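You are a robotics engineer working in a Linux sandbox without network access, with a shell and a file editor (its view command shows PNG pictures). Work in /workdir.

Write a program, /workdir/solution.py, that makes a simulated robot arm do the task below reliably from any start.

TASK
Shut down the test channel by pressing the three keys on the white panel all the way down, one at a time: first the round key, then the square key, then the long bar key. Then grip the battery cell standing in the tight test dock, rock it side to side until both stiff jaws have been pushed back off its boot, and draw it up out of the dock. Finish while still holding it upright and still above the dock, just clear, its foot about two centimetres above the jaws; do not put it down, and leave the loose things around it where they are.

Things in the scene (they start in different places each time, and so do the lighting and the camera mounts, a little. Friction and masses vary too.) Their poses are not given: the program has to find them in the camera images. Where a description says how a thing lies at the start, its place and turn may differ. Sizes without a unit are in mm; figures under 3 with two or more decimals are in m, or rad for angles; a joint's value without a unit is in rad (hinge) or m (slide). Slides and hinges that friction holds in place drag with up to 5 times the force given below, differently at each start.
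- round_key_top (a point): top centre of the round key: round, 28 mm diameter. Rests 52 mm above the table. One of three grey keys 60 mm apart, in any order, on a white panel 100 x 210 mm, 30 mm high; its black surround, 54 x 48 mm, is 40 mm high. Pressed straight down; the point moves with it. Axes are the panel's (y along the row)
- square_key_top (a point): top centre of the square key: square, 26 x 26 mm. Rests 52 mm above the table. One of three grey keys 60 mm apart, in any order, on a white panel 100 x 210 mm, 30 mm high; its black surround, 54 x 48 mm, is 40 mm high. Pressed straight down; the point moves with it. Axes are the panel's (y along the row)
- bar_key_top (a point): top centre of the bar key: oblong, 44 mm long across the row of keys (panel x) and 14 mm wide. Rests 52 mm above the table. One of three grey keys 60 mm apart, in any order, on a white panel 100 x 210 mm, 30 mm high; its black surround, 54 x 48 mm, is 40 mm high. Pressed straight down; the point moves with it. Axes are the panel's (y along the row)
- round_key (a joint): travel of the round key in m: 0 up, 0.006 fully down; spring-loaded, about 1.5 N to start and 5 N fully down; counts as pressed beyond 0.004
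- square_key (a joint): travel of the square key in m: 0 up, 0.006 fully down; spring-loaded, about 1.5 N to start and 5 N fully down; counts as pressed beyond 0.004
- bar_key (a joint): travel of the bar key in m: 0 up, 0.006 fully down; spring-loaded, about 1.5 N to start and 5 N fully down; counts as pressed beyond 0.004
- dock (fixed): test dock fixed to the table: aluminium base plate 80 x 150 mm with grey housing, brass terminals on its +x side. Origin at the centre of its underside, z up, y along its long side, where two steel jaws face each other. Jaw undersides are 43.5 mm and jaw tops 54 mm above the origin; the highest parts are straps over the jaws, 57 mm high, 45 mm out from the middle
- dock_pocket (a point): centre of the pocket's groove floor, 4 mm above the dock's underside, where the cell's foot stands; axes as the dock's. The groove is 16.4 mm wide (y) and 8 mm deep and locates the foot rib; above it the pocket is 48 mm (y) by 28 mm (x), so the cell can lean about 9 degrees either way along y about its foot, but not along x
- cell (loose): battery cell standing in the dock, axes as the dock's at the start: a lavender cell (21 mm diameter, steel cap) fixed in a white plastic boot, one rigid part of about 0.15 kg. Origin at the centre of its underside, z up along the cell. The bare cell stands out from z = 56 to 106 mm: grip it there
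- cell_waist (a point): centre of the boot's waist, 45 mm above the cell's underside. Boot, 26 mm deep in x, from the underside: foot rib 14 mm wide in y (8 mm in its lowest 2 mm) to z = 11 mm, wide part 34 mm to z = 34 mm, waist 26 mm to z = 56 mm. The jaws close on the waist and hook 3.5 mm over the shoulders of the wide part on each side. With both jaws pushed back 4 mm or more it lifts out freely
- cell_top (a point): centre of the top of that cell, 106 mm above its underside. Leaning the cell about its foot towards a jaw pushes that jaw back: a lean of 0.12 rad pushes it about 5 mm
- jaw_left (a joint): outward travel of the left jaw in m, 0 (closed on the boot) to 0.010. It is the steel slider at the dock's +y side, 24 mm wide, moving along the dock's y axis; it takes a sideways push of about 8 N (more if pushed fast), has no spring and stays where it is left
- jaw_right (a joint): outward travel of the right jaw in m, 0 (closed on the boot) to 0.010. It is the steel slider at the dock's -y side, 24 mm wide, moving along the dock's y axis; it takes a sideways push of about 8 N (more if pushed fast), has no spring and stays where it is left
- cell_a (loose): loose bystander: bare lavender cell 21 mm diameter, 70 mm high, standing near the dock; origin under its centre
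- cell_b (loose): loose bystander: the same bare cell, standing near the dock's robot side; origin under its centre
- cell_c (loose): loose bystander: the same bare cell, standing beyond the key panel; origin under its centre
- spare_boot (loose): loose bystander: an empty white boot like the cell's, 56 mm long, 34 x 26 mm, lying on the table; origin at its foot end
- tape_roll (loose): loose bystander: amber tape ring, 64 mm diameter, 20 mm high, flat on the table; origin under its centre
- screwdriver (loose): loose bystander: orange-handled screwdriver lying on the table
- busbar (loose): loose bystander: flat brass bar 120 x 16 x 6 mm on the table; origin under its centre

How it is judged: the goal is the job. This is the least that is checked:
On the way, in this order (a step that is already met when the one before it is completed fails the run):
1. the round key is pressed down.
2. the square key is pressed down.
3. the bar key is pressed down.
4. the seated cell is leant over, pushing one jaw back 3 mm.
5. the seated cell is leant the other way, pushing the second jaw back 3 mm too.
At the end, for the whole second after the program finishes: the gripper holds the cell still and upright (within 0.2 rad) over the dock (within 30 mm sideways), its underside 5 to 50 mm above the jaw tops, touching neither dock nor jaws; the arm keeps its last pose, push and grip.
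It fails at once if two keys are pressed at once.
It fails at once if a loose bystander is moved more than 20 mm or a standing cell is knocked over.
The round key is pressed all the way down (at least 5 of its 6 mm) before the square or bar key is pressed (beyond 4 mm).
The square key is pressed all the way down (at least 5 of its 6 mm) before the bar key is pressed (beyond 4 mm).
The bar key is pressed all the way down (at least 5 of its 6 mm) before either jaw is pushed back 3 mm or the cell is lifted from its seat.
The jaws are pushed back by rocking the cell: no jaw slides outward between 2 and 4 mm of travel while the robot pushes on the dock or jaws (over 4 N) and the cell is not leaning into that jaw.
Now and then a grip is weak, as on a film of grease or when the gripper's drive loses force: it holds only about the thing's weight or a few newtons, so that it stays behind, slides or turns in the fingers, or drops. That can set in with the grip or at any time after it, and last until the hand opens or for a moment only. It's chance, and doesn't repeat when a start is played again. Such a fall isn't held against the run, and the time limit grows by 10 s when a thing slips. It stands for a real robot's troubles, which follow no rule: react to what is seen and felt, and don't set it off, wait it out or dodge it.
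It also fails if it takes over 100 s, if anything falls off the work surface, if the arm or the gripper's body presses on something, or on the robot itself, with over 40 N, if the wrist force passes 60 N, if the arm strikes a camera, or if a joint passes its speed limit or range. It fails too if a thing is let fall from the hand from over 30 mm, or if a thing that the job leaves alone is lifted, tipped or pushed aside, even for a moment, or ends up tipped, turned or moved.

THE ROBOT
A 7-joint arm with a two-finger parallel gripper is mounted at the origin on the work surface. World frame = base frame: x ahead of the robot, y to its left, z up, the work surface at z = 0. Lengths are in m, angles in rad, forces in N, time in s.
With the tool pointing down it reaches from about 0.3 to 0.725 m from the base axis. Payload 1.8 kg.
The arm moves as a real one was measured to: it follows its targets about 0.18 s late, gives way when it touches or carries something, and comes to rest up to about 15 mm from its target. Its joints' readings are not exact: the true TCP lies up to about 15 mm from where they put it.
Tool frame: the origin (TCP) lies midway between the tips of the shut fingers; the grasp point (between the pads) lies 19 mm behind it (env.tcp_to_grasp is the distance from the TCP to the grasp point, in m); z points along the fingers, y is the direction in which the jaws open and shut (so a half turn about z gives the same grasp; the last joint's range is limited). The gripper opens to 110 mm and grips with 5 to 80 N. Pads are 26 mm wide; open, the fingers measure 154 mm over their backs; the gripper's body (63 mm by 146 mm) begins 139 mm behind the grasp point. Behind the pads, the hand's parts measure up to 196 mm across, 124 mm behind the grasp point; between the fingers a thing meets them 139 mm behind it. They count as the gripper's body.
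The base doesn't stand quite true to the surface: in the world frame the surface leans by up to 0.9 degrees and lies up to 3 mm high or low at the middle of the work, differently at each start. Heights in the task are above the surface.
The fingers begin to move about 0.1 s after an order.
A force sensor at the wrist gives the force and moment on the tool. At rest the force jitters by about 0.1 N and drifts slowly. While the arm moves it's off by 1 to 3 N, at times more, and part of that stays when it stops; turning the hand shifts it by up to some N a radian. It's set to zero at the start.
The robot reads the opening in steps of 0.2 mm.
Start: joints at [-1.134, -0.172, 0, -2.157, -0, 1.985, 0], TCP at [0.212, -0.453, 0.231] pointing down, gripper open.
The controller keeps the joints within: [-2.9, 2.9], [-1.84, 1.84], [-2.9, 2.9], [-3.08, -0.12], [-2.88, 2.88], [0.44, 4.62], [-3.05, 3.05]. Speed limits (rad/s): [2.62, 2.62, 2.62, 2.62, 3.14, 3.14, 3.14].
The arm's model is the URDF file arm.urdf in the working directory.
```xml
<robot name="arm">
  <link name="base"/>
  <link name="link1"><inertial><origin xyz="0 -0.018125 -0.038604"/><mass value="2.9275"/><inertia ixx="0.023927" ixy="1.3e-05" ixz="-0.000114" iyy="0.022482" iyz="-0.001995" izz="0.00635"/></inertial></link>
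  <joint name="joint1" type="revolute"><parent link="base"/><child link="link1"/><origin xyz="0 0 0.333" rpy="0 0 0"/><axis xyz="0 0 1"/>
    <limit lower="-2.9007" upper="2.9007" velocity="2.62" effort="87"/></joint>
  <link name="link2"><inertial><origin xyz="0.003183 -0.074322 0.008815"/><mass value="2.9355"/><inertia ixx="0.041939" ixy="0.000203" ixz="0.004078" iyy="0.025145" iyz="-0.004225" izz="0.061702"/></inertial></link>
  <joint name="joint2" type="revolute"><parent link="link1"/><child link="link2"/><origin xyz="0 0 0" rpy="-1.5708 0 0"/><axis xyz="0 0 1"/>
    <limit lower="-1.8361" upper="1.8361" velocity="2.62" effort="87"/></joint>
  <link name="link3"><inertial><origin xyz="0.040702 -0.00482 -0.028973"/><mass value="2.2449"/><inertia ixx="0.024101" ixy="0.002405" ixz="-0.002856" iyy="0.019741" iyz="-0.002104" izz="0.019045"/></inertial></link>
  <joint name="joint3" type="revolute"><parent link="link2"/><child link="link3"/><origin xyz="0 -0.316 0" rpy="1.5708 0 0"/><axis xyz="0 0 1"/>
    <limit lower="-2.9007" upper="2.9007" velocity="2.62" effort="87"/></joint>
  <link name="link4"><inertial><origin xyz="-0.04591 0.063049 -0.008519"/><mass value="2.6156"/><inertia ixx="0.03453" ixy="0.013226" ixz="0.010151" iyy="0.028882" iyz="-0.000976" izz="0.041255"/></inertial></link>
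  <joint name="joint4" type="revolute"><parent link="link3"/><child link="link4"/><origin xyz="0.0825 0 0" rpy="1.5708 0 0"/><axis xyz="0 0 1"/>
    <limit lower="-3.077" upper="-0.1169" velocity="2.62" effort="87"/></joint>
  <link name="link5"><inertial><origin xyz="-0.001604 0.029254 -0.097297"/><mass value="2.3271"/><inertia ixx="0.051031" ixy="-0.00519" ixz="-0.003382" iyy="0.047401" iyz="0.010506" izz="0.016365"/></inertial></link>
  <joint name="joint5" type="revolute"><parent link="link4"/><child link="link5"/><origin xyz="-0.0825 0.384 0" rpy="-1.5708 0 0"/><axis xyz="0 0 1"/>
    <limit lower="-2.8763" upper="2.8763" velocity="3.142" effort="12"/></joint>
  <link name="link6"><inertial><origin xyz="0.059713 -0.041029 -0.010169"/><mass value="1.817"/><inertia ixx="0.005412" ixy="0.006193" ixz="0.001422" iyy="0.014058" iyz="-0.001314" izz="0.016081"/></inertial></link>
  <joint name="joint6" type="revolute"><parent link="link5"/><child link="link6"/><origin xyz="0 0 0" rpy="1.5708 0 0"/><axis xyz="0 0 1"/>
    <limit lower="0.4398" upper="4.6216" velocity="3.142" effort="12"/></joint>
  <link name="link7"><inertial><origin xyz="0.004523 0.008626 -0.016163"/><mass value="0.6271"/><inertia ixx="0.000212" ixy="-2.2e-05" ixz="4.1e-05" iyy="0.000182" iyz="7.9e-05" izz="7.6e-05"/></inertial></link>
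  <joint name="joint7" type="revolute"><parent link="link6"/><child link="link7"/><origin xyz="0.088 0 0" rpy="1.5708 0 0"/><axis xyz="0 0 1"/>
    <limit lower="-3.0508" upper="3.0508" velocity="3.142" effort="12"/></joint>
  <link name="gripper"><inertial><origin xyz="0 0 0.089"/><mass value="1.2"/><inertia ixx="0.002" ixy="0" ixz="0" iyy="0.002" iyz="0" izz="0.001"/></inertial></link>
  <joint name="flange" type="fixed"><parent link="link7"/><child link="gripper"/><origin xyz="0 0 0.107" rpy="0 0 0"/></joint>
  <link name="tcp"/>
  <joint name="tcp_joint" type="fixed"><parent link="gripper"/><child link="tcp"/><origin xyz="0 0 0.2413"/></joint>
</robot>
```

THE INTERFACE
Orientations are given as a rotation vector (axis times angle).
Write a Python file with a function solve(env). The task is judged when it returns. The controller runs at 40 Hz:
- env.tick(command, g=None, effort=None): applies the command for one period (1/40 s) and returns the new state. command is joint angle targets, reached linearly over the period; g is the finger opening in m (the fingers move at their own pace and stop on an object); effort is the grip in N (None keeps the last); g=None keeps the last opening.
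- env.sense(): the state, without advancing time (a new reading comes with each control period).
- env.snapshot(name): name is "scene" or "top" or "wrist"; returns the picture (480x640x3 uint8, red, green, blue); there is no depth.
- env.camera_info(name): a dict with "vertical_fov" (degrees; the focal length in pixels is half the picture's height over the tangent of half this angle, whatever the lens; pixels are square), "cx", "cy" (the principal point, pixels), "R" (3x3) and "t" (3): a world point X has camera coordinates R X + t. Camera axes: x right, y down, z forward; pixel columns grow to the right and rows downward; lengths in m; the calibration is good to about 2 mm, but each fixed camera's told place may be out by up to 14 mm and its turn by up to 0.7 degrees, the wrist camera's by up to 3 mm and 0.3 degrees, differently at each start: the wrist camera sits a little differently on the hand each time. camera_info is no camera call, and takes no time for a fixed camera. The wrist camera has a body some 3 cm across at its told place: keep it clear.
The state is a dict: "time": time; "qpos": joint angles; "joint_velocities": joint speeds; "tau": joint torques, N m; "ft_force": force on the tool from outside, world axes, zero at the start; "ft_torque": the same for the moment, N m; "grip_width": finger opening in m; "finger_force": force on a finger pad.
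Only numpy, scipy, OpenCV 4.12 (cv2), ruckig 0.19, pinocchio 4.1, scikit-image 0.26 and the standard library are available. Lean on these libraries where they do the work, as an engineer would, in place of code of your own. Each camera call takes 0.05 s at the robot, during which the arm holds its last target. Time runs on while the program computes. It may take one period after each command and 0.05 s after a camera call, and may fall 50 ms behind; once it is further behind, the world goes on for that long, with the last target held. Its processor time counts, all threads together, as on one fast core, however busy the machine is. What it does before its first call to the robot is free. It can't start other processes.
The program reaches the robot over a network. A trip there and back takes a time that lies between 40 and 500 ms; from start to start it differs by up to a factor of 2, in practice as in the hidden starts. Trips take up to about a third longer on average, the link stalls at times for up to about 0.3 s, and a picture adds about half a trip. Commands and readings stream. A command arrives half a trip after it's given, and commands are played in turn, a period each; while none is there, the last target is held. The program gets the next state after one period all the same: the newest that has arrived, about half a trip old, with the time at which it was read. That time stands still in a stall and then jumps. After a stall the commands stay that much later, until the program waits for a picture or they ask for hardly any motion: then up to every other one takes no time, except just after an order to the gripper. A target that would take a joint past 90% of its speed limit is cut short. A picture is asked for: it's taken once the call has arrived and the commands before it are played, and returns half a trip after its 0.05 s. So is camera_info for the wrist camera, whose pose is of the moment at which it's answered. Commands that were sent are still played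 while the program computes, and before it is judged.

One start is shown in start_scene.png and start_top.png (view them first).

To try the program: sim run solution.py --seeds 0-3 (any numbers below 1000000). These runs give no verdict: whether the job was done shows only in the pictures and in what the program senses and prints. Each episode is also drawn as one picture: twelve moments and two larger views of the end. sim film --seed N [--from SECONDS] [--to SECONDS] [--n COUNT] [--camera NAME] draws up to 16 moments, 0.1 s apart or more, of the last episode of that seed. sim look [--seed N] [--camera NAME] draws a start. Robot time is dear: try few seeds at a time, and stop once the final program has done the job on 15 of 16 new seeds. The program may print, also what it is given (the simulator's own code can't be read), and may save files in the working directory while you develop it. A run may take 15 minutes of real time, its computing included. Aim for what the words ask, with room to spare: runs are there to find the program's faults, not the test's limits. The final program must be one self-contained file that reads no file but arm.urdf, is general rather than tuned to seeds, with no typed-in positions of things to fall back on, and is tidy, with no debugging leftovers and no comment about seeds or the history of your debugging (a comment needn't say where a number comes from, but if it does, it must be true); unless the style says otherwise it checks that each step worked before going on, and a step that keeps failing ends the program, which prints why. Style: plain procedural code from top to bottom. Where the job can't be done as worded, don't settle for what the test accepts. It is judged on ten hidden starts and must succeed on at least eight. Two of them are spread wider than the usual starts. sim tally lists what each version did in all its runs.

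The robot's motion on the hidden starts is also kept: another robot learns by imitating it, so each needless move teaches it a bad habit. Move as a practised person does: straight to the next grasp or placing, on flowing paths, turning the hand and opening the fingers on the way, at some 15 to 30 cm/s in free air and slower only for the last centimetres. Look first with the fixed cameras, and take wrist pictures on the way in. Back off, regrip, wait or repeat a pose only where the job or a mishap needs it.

View /workdir/start_scene.png

View /workdir/start_top.png

```bash
cd /workdir; ls -la; sim --help; sim run --help; sim look --help; sim film --help; nproc; python3 -V
```

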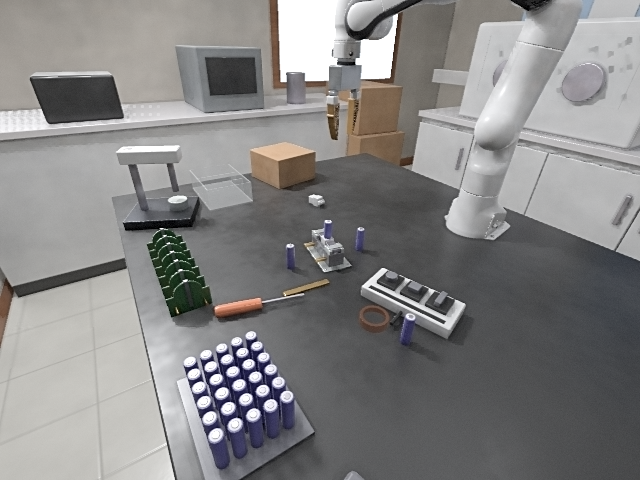

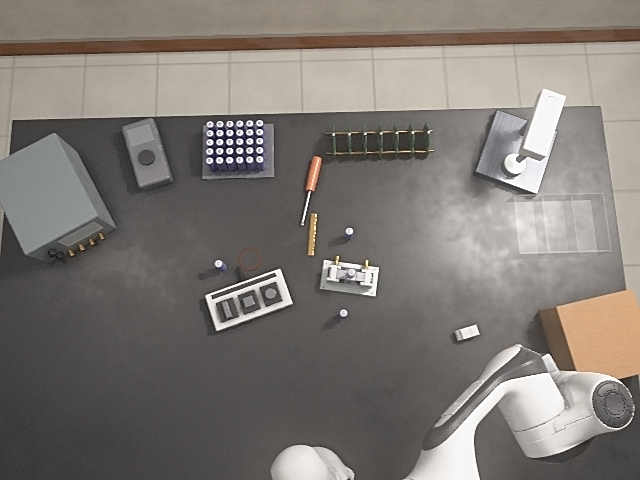

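```text
total 800
drwxr-xr-x  3 agent agent   4096 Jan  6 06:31 .
drwxr-xr-x 23 root  root    4096 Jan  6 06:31 ..
-rw-r--r--  1 agent agent   3548 Jan  1  1970 arm.urdf
drwxr-xr-x  2 agent agent   4096 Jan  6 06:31 pics
-rw-r--r--  1 agent agent 398367 Jan  1  1970 start_scene.png
-rw-r--r--  1 agent agent 400855 Jan  1  1970 start_top.png
usage: sim [-h] {run,look,film,tally} ...

positional arguments:
  {run,look,film,tally}

options:
  -h, --help            show this help message and exit
usage: sim run [-h] [--seeds SEEDS] [--film] program

positional arguments:
  program

options:
  -h, --help     show this help message and exit
  --seeds SEEDS
  --film
usage: sim look [-h] [--seed SEED] [--camera CAMERA]

options:
  -h, --help       show this help message and exit
  --seed SEED
  --camera CAMERA
usage: sim film [-h] [--seed SEED] [--from START] [--to STOP] [--n N]
                [--camera CAMERA]

options:
  -h, --help       show this help message and exit
  --seed SEED
  --from START
  --to STOP
  --n N
  --camera CAMERA
4
Python 3.13.15
```

```bash
cd /workdir; ls -la pics; for s in 0 1 2 3; do sim look --seed $s --camera top; done; sim look --seed 0 --camera wrist; sim look --seed 0; ls pics; sim tally
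```

```text
total 8
drwxr-xr-x 2 agent agent 4096 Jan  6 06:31 .
drwxr-xr-x 3 agent agent 4096 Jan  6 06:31 ..
picture: /workdir/pics/look_1.png
picture: /workdir/pics/look_2.png
picture: /workdir/pics/look_3.png
picture: /workdir/pics/look_4.png
picture: /workdir/pics/look_5.png
picture: /workdir/pics/look_6.png
look_1.png
look_2.png
look_3.png
look_4.png
look_5.png
look_6.png
no runs yet
```

```bash
cd /workdir; python3 -c "
import cv2,numpy as np
im=[cv2.imread(f'pics/look_{i}.png') for i in range(1,7)]
print([i.shape for i in im])
cv2.imwrite('m.png',np.vstack([np.hstack(im[i:i+2]) for i in (0,2,4)]))"
```

View /workdir/m.png

```text
[(480, 640, 3), (480, 640, 3), (480, 640, 3), (480, 640, 3), (480, 640, 3), (480, 640, 3)]
```

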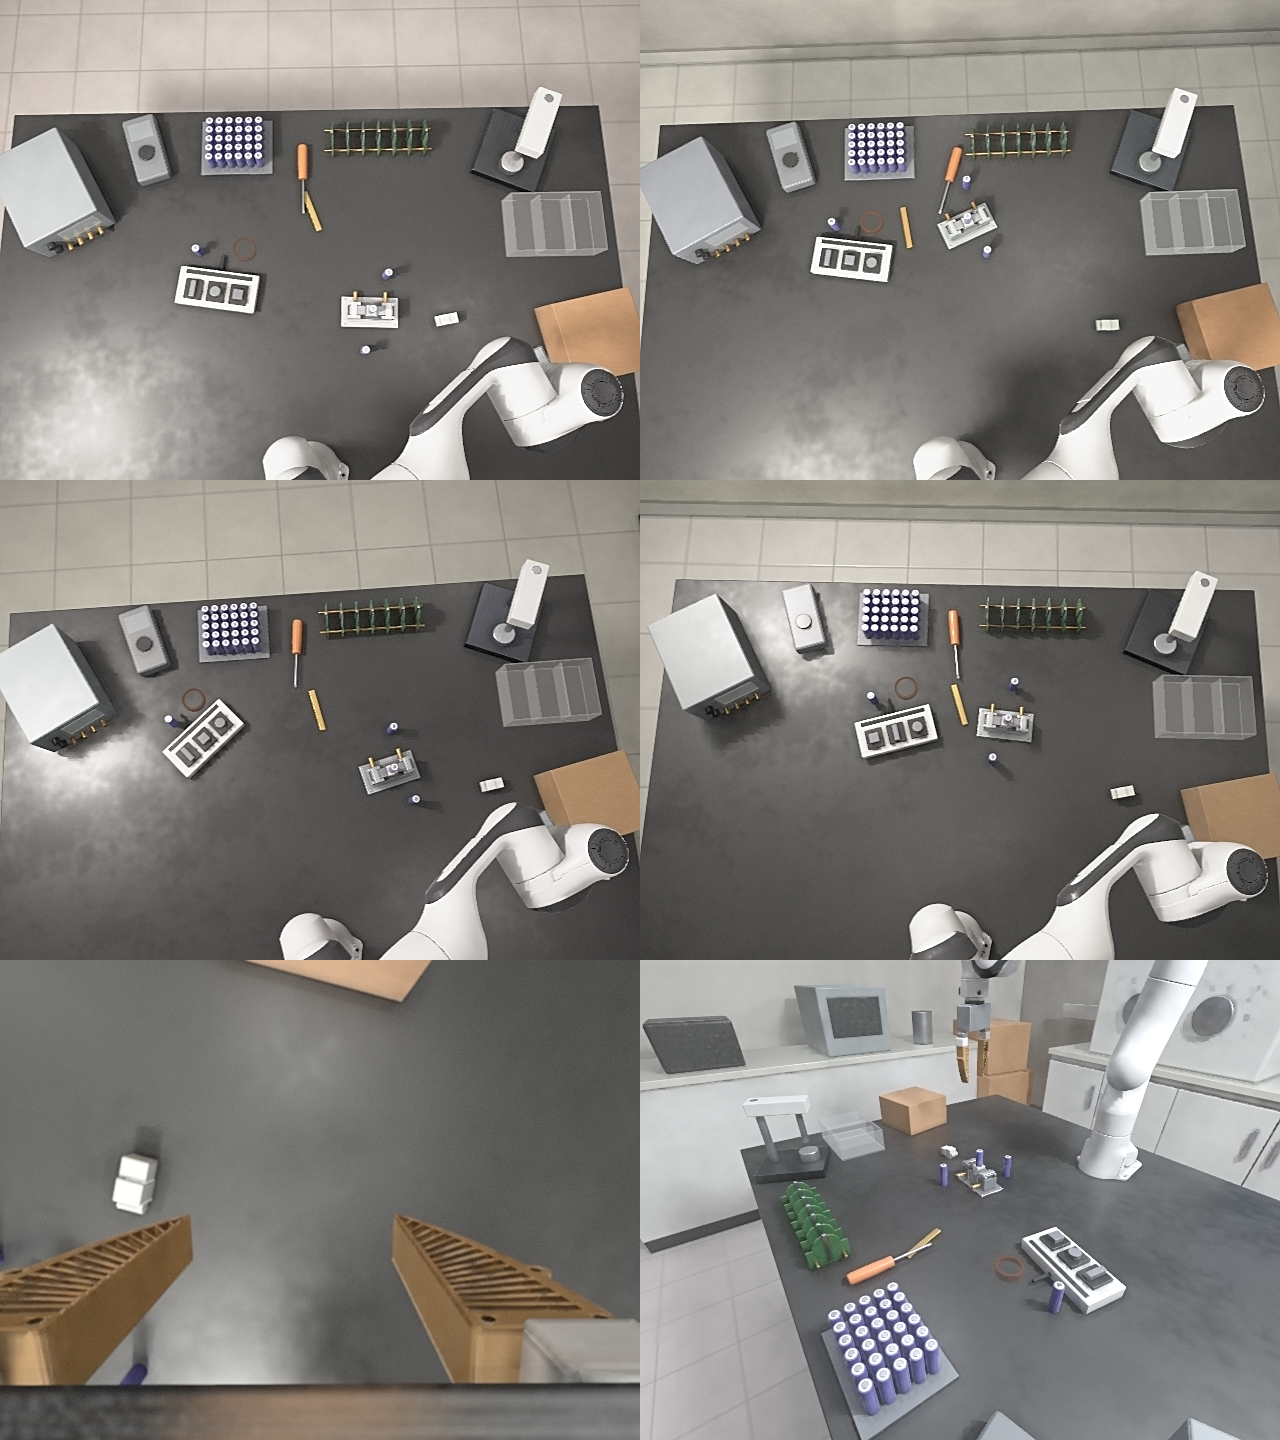

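```bash
cd /workdir; mkdir -p d; cat > e0.py <<'E'
import numpy as np, cv2, pickle, time
def solve(env):
    np.set_printoptions(precision=4,suppress=True)
    print([a for a in dir(env) if not a.startswith('_')], env.tcp_to_grasp)
    s=env.sense(); print(s)
    D={}
    for n in ('top','scene','wrist'):
        c=env.camera_info(n); print(n,c, env.sense()['time'])
        D[n]=(c,env.snapshot(n)); print(env.sense()['time'])
    D['s']=s
    pickle.dump(D,open('d/start_%d.pk'%(time.time()*1000%1e8),'wb'))
    for i in range(10):
        print(env.tick(s['qpos'])['time'])
E
sim run e0.py --seeds 0; ls d
for s in $(seq 4 19); do sim look --seed $s --camera top; done >/dev/null
python3 -c "
import cv2,numpy as np
im=[cv2.imread(f'pics/look_{i}.png')[130:420,100:540] for i in range(7,23)]
cv2.imwrite('m.png',np.vstack([np.hstack(im[i:i+4]) for i in (0,4,8,12)]))"
```

View /workdir/m.png

```text
seed 0: ran (2.77 s)
  peaks (forces smoothed over 0.04 s; joint_speed as a share of its limit): {'wrist_N': 0.08, 'joint_speed': 0.0}
  printed:
    ['IKError', 'camera_info', 'sense', 'snapshot', 'tcp_to_grasp', 'tick'] 0.0189
    {'time': 0.0, 'qpos': array([-1.134 , -0.173 ,  0.    , -2.1559, -0.    ,  1.985 ,  0.    ]), 'joint_velocities': array([-0.0027, -0.0012, -0.0023,  0.0006,  0.001 ,  0.005 ,  0.0009]), 'tau': array([ -0.0931, -26.4353,  -0.2946,  24.896 ,   0.7331,   2.5883,
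             0.1322]), 'ft_force': array([0., 0., 0.]), 'ft_torque': array([-0.0025, -0.0016, -0.0037]), 'finger_force': 0.0, 'grip_width': 0.11052600000000001}
    top {'vertical_fov': 45.912195405881974, 'cx': 320.18304505109523, 'cy': 238.54467636304025, 'R': array([[-0.0267, -0.9996, -0.0112],
           [-0.9768,  0.0284, -0.2123],
           [ 0.2125,  0.0052, -0.9771]]), 't': array([-0.0165,  0.5949,  1.4387])} 0.0
    0.2083
    scene {'vertical_fov': 73.05753187376948, 'cx': 317.35947974704544, 'cy': 241.53947135932367, 'R': array([[-0.8191,  0.5733,  0.0193],
           [ 0.318 ,  0.4818, -0.8166],
           [-0.4774, -0.6627, -0.5769]]), 't': array([ 0.4738, -0.0999,  1.097 ])} 0.2083
    0.5417
    wrist {'vertical_fov': 59.750736947263995, 'cx': 322.48684838394547, 'cy': 236.35361115199825, 'R': array([[-0.9053, -0.4247, -0.0003],
           [-0.4166,  0.8878,  0.1954],
           [-0.0828,  0.1771, -0.9807]]), 't': array([-0.0173,  0.4659,  0.5558])} 0.7167
    1.0583
    1.0833
    1.1
    1.1167
    1.1417
    1.1667
    1.1833
    1.2083
    1.2333
    1.275
    1.3
seed 0 drawn, picture: /workdir/pics/film_1_0.png
1 run
start_17149841.pk
```

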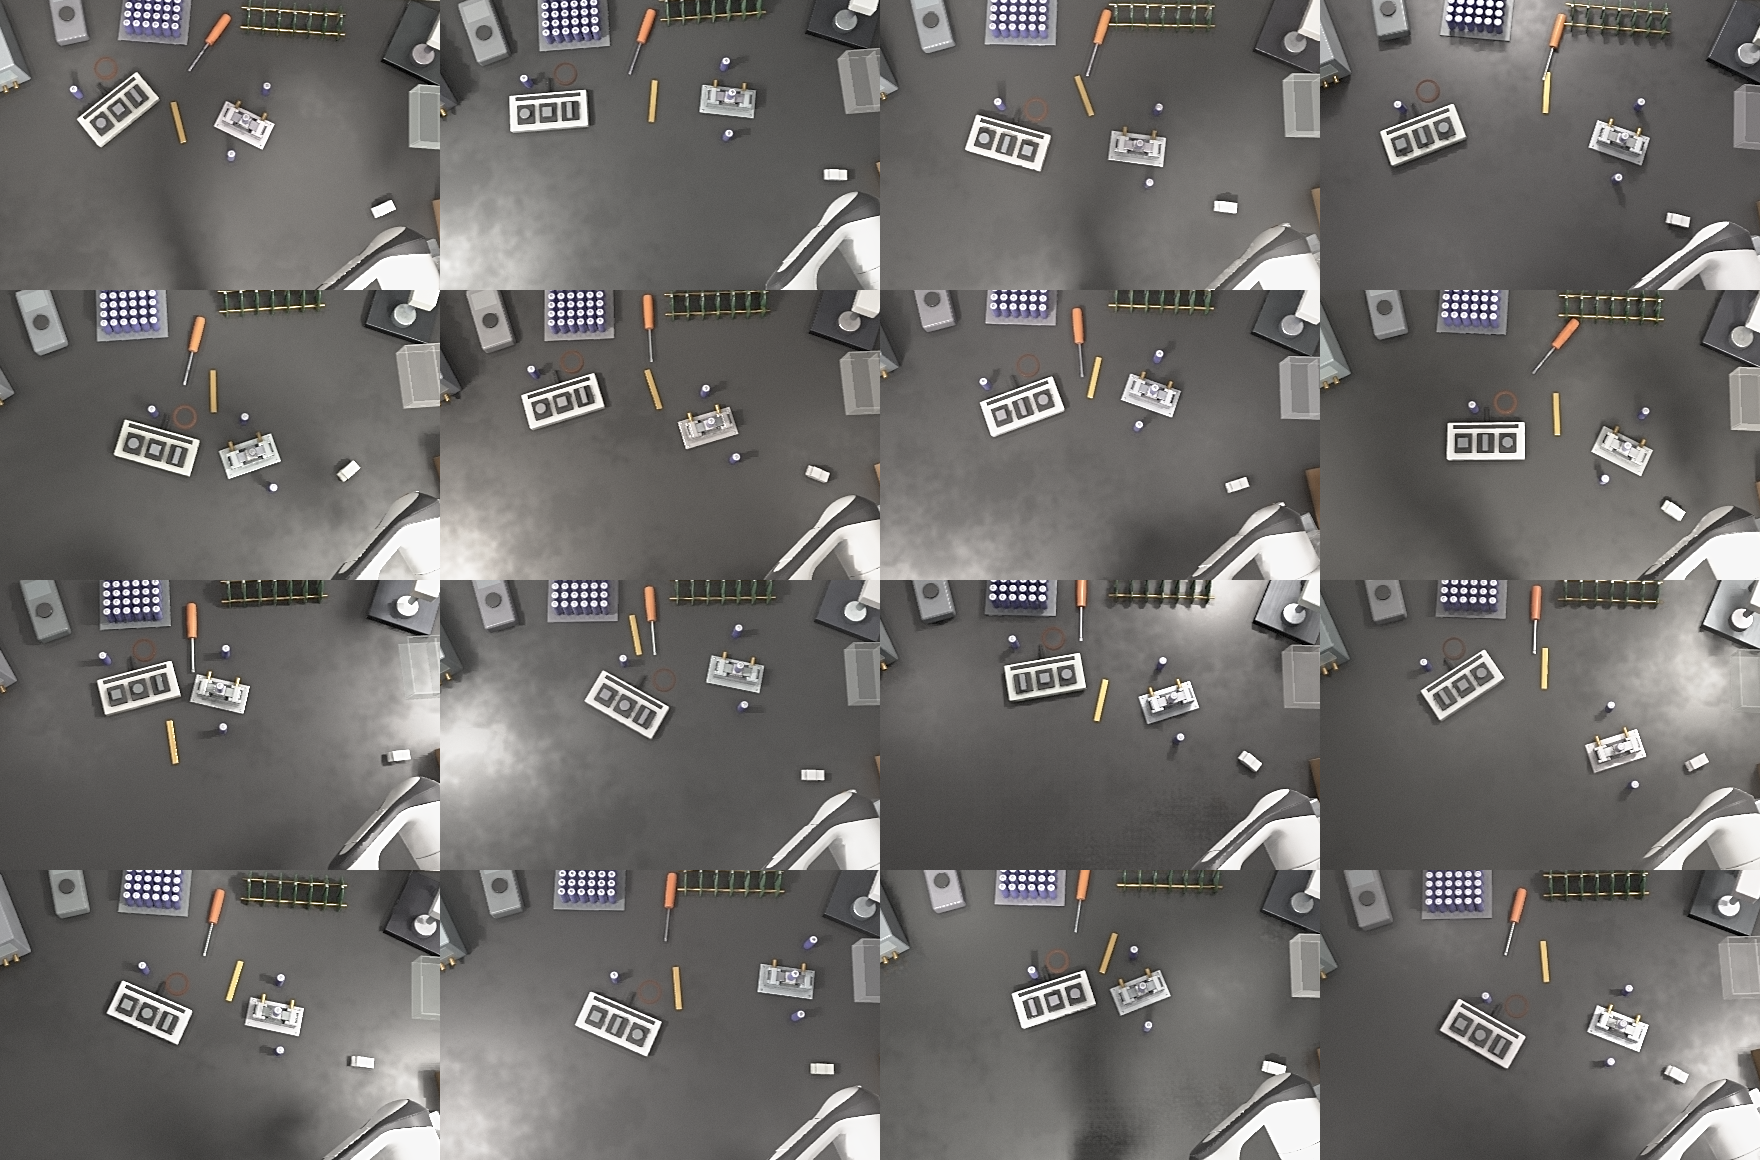

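```bash
cd /workdir; cat > e1.py <<'E'
import numpy as np, cv2, pickle, time, pinocchio as pin
from scipy.spatial.transform import Rotation as Rot
M=pin.buildModelFromUrdf('arm.urdf'); D=M.createData(); F=M.getFrameId('tcp')
def fk(q):
    pin.framesForwardKinematics(M,D,np.array(q)); T=D.oMf[F]; return T.translation.copy(),T.rotation.copy()
def ik(p,R,q):
    q=q.copy()
    for i in range(30):
        a,B=fk(q); e=np.r_[p-a,pin.log3(R@B.T)]
        if np.abs(e).max()<1e-6: break
        J=pin.computeFrameJacobian(M,D,q,F,pin.LOCAL_WORLD_ALIGNED); Jp=np.linalg.pinv(J)
        n=np.zeros(7); n[2]=-0.2*q[2]
        q+=Jp@e+(np.eye(7)-Jp@J)@n
    return q
def down(y): return Rot.from_euler('z',y).as_matrix()@np.diag([1.,-1,-1])
def ray(c,uv,z):
    f=240/np.tan(np.radians(c['vertical_fov'])/2); d=c['R'].T@np.array([(uv[0]-c['cx'])/f,(uv[1]-c['cy'])/f,1]); o=-c['R'].T@c['t']
    return o+d*(z-o[2])/d[2]
def solve(env):
    np.set_printoptions(precision=4,suppress=True,linewidth=150)
    s=env.sense(); q=s['qpos'].copy(); L=[]; P=[]
    c=env.camera_info('top'); pan=ray(c,(217,289),.03); dock=ray(c,(372,310),.106); print(pan,dock,fk(q))
    p,R=fk(q); yaw=np.arctan2(R[1,0],R[0,0]); print(yaw)
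    def go(p1,y1,T,g):
        nonlocal p,yaw,q
        n=int(T*40)
        for i in range(1,n+25):
            u=min(1,i/n); u=u**3*(10-15*u+6*u*u)
            q=ik(p+(p1-p)*u,down(yaw+(y1-yaw)*u),q); s=env.tick(q,g); L.append((q.copy(),s))
        p,yaw=np.array(p1),y1
        im=env.snapshot('wrist'); c=env.camera_info('wrist'); s=env.tick(q); a,B=fk(s['qpos'])
        print('err',(a-p)*1e3,pin.log3(B@down(yaw).T),'cam',B.T@(-c['R'].T@c['t']-a),pin.log3(B.T@c['R'].T),s['ft_force'],s['grip_width'])
        P.append((im,c,s)); cv2.imwrite('d/w%d.png'%len(P),im[...,::-1])
    go(np.r_[pan[:2],.22],0,3,0)
    go(np.r_[pan[:2],.14],0,1,0)
    go(np.r_[pan[:2],.085],0,1,0)
    go(np.r_[dock[:2],.22],0,2,.05)
    go(np.r_[dock[:2],.14],0,1,.05)
    go(np.r_[dock[:2],.14],-1.57,2,.05)
    pickle.dump((L,P),open('d/e1.pk','wb'))
E
sim run e1.py --seeds 0
python3 -c "
import cv2,numpy as np
im=[cv2.imread(f'd/w{i}.png') for i in range(1,7)]
cv2.imwrite('m.png',np.vstack([np.hstack(im[i:i+2]) for i in (0,2,4)]))"
```

View /workdir/m.png

```text
seed 0: ran (17.98 s)
  peaks (forces smoothed over 0.04 s; joint_speed as a share of its limit): {'wrist_N': 1.58, 'joint_speed': 0.49}
  printed:
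    [0.472  0.2458 0.03  ] [ 0.3982 -0.1581  0.106 ] (array([ 0.2117, -0.4535,  0.2322]), array([[ 0.423 , -0.9061,  0.0009],
           [-0.9061, -0.423 , -0.0019],
           [ 0.0021, -0.    , -1.    ]]))
    -1.1340060132792924
    err [-1.9141  0.2531 -0.6256] [ 0.0163 -0.0091  0.0008] cam [ 0.0656  0.0164 -0.2218] [-0.156  -0.1561  1.5632] [-2.0426 -0.3816 -0.1579] 0.000436
    err [0.4323 1.5714 1.8335] [ 0.0066  0.0116 -0.0005] cam [ 0.0656  0.0164 -0.2217] [-0.156  -0.1561  1.5632] [-1.5576 -0.6194 -0.0453] 0.000436
    err [0.3145 1.4673 2.9474] [ 0.0071  0.0105 -0.0015] cam [ 0.0656  0.0164 -0.2218] [-0.156  -0.1561  1.5632] [-1.1368 -0.4686 -0.1292] 0.000436
    err [ 3.2096  2.9297 -3.2079] [ 0.0015 -0.0138 -0.0235] cam [ 0.0656  0.0164 -0.2218] [-0.156  -0.1561  1.5633] [-1.6196 -0.4619 -0.0001] 0.049922
    err [1.3908 2.1291 3.0313] [ 0.0027  0.0051 -0.0229] cam [ 0.0656  0.0164 -0.2217] [-0.156  -0.1562  1.5633] [-1.4016 -0.517  -0.0045] 0.049922
    err [-0.9821 -3.7715  2.993 ] [-0.0069  0.0092  0.0163] cam [ 0.0656  0.0164 -0.2218] [-0.156  -0.1561  1.5632] [ 0.3849  0.2468 -0.1861] 0.049922
seed 0 drawn, picture: /workdir/pics/film_2_0.png
1 run
```

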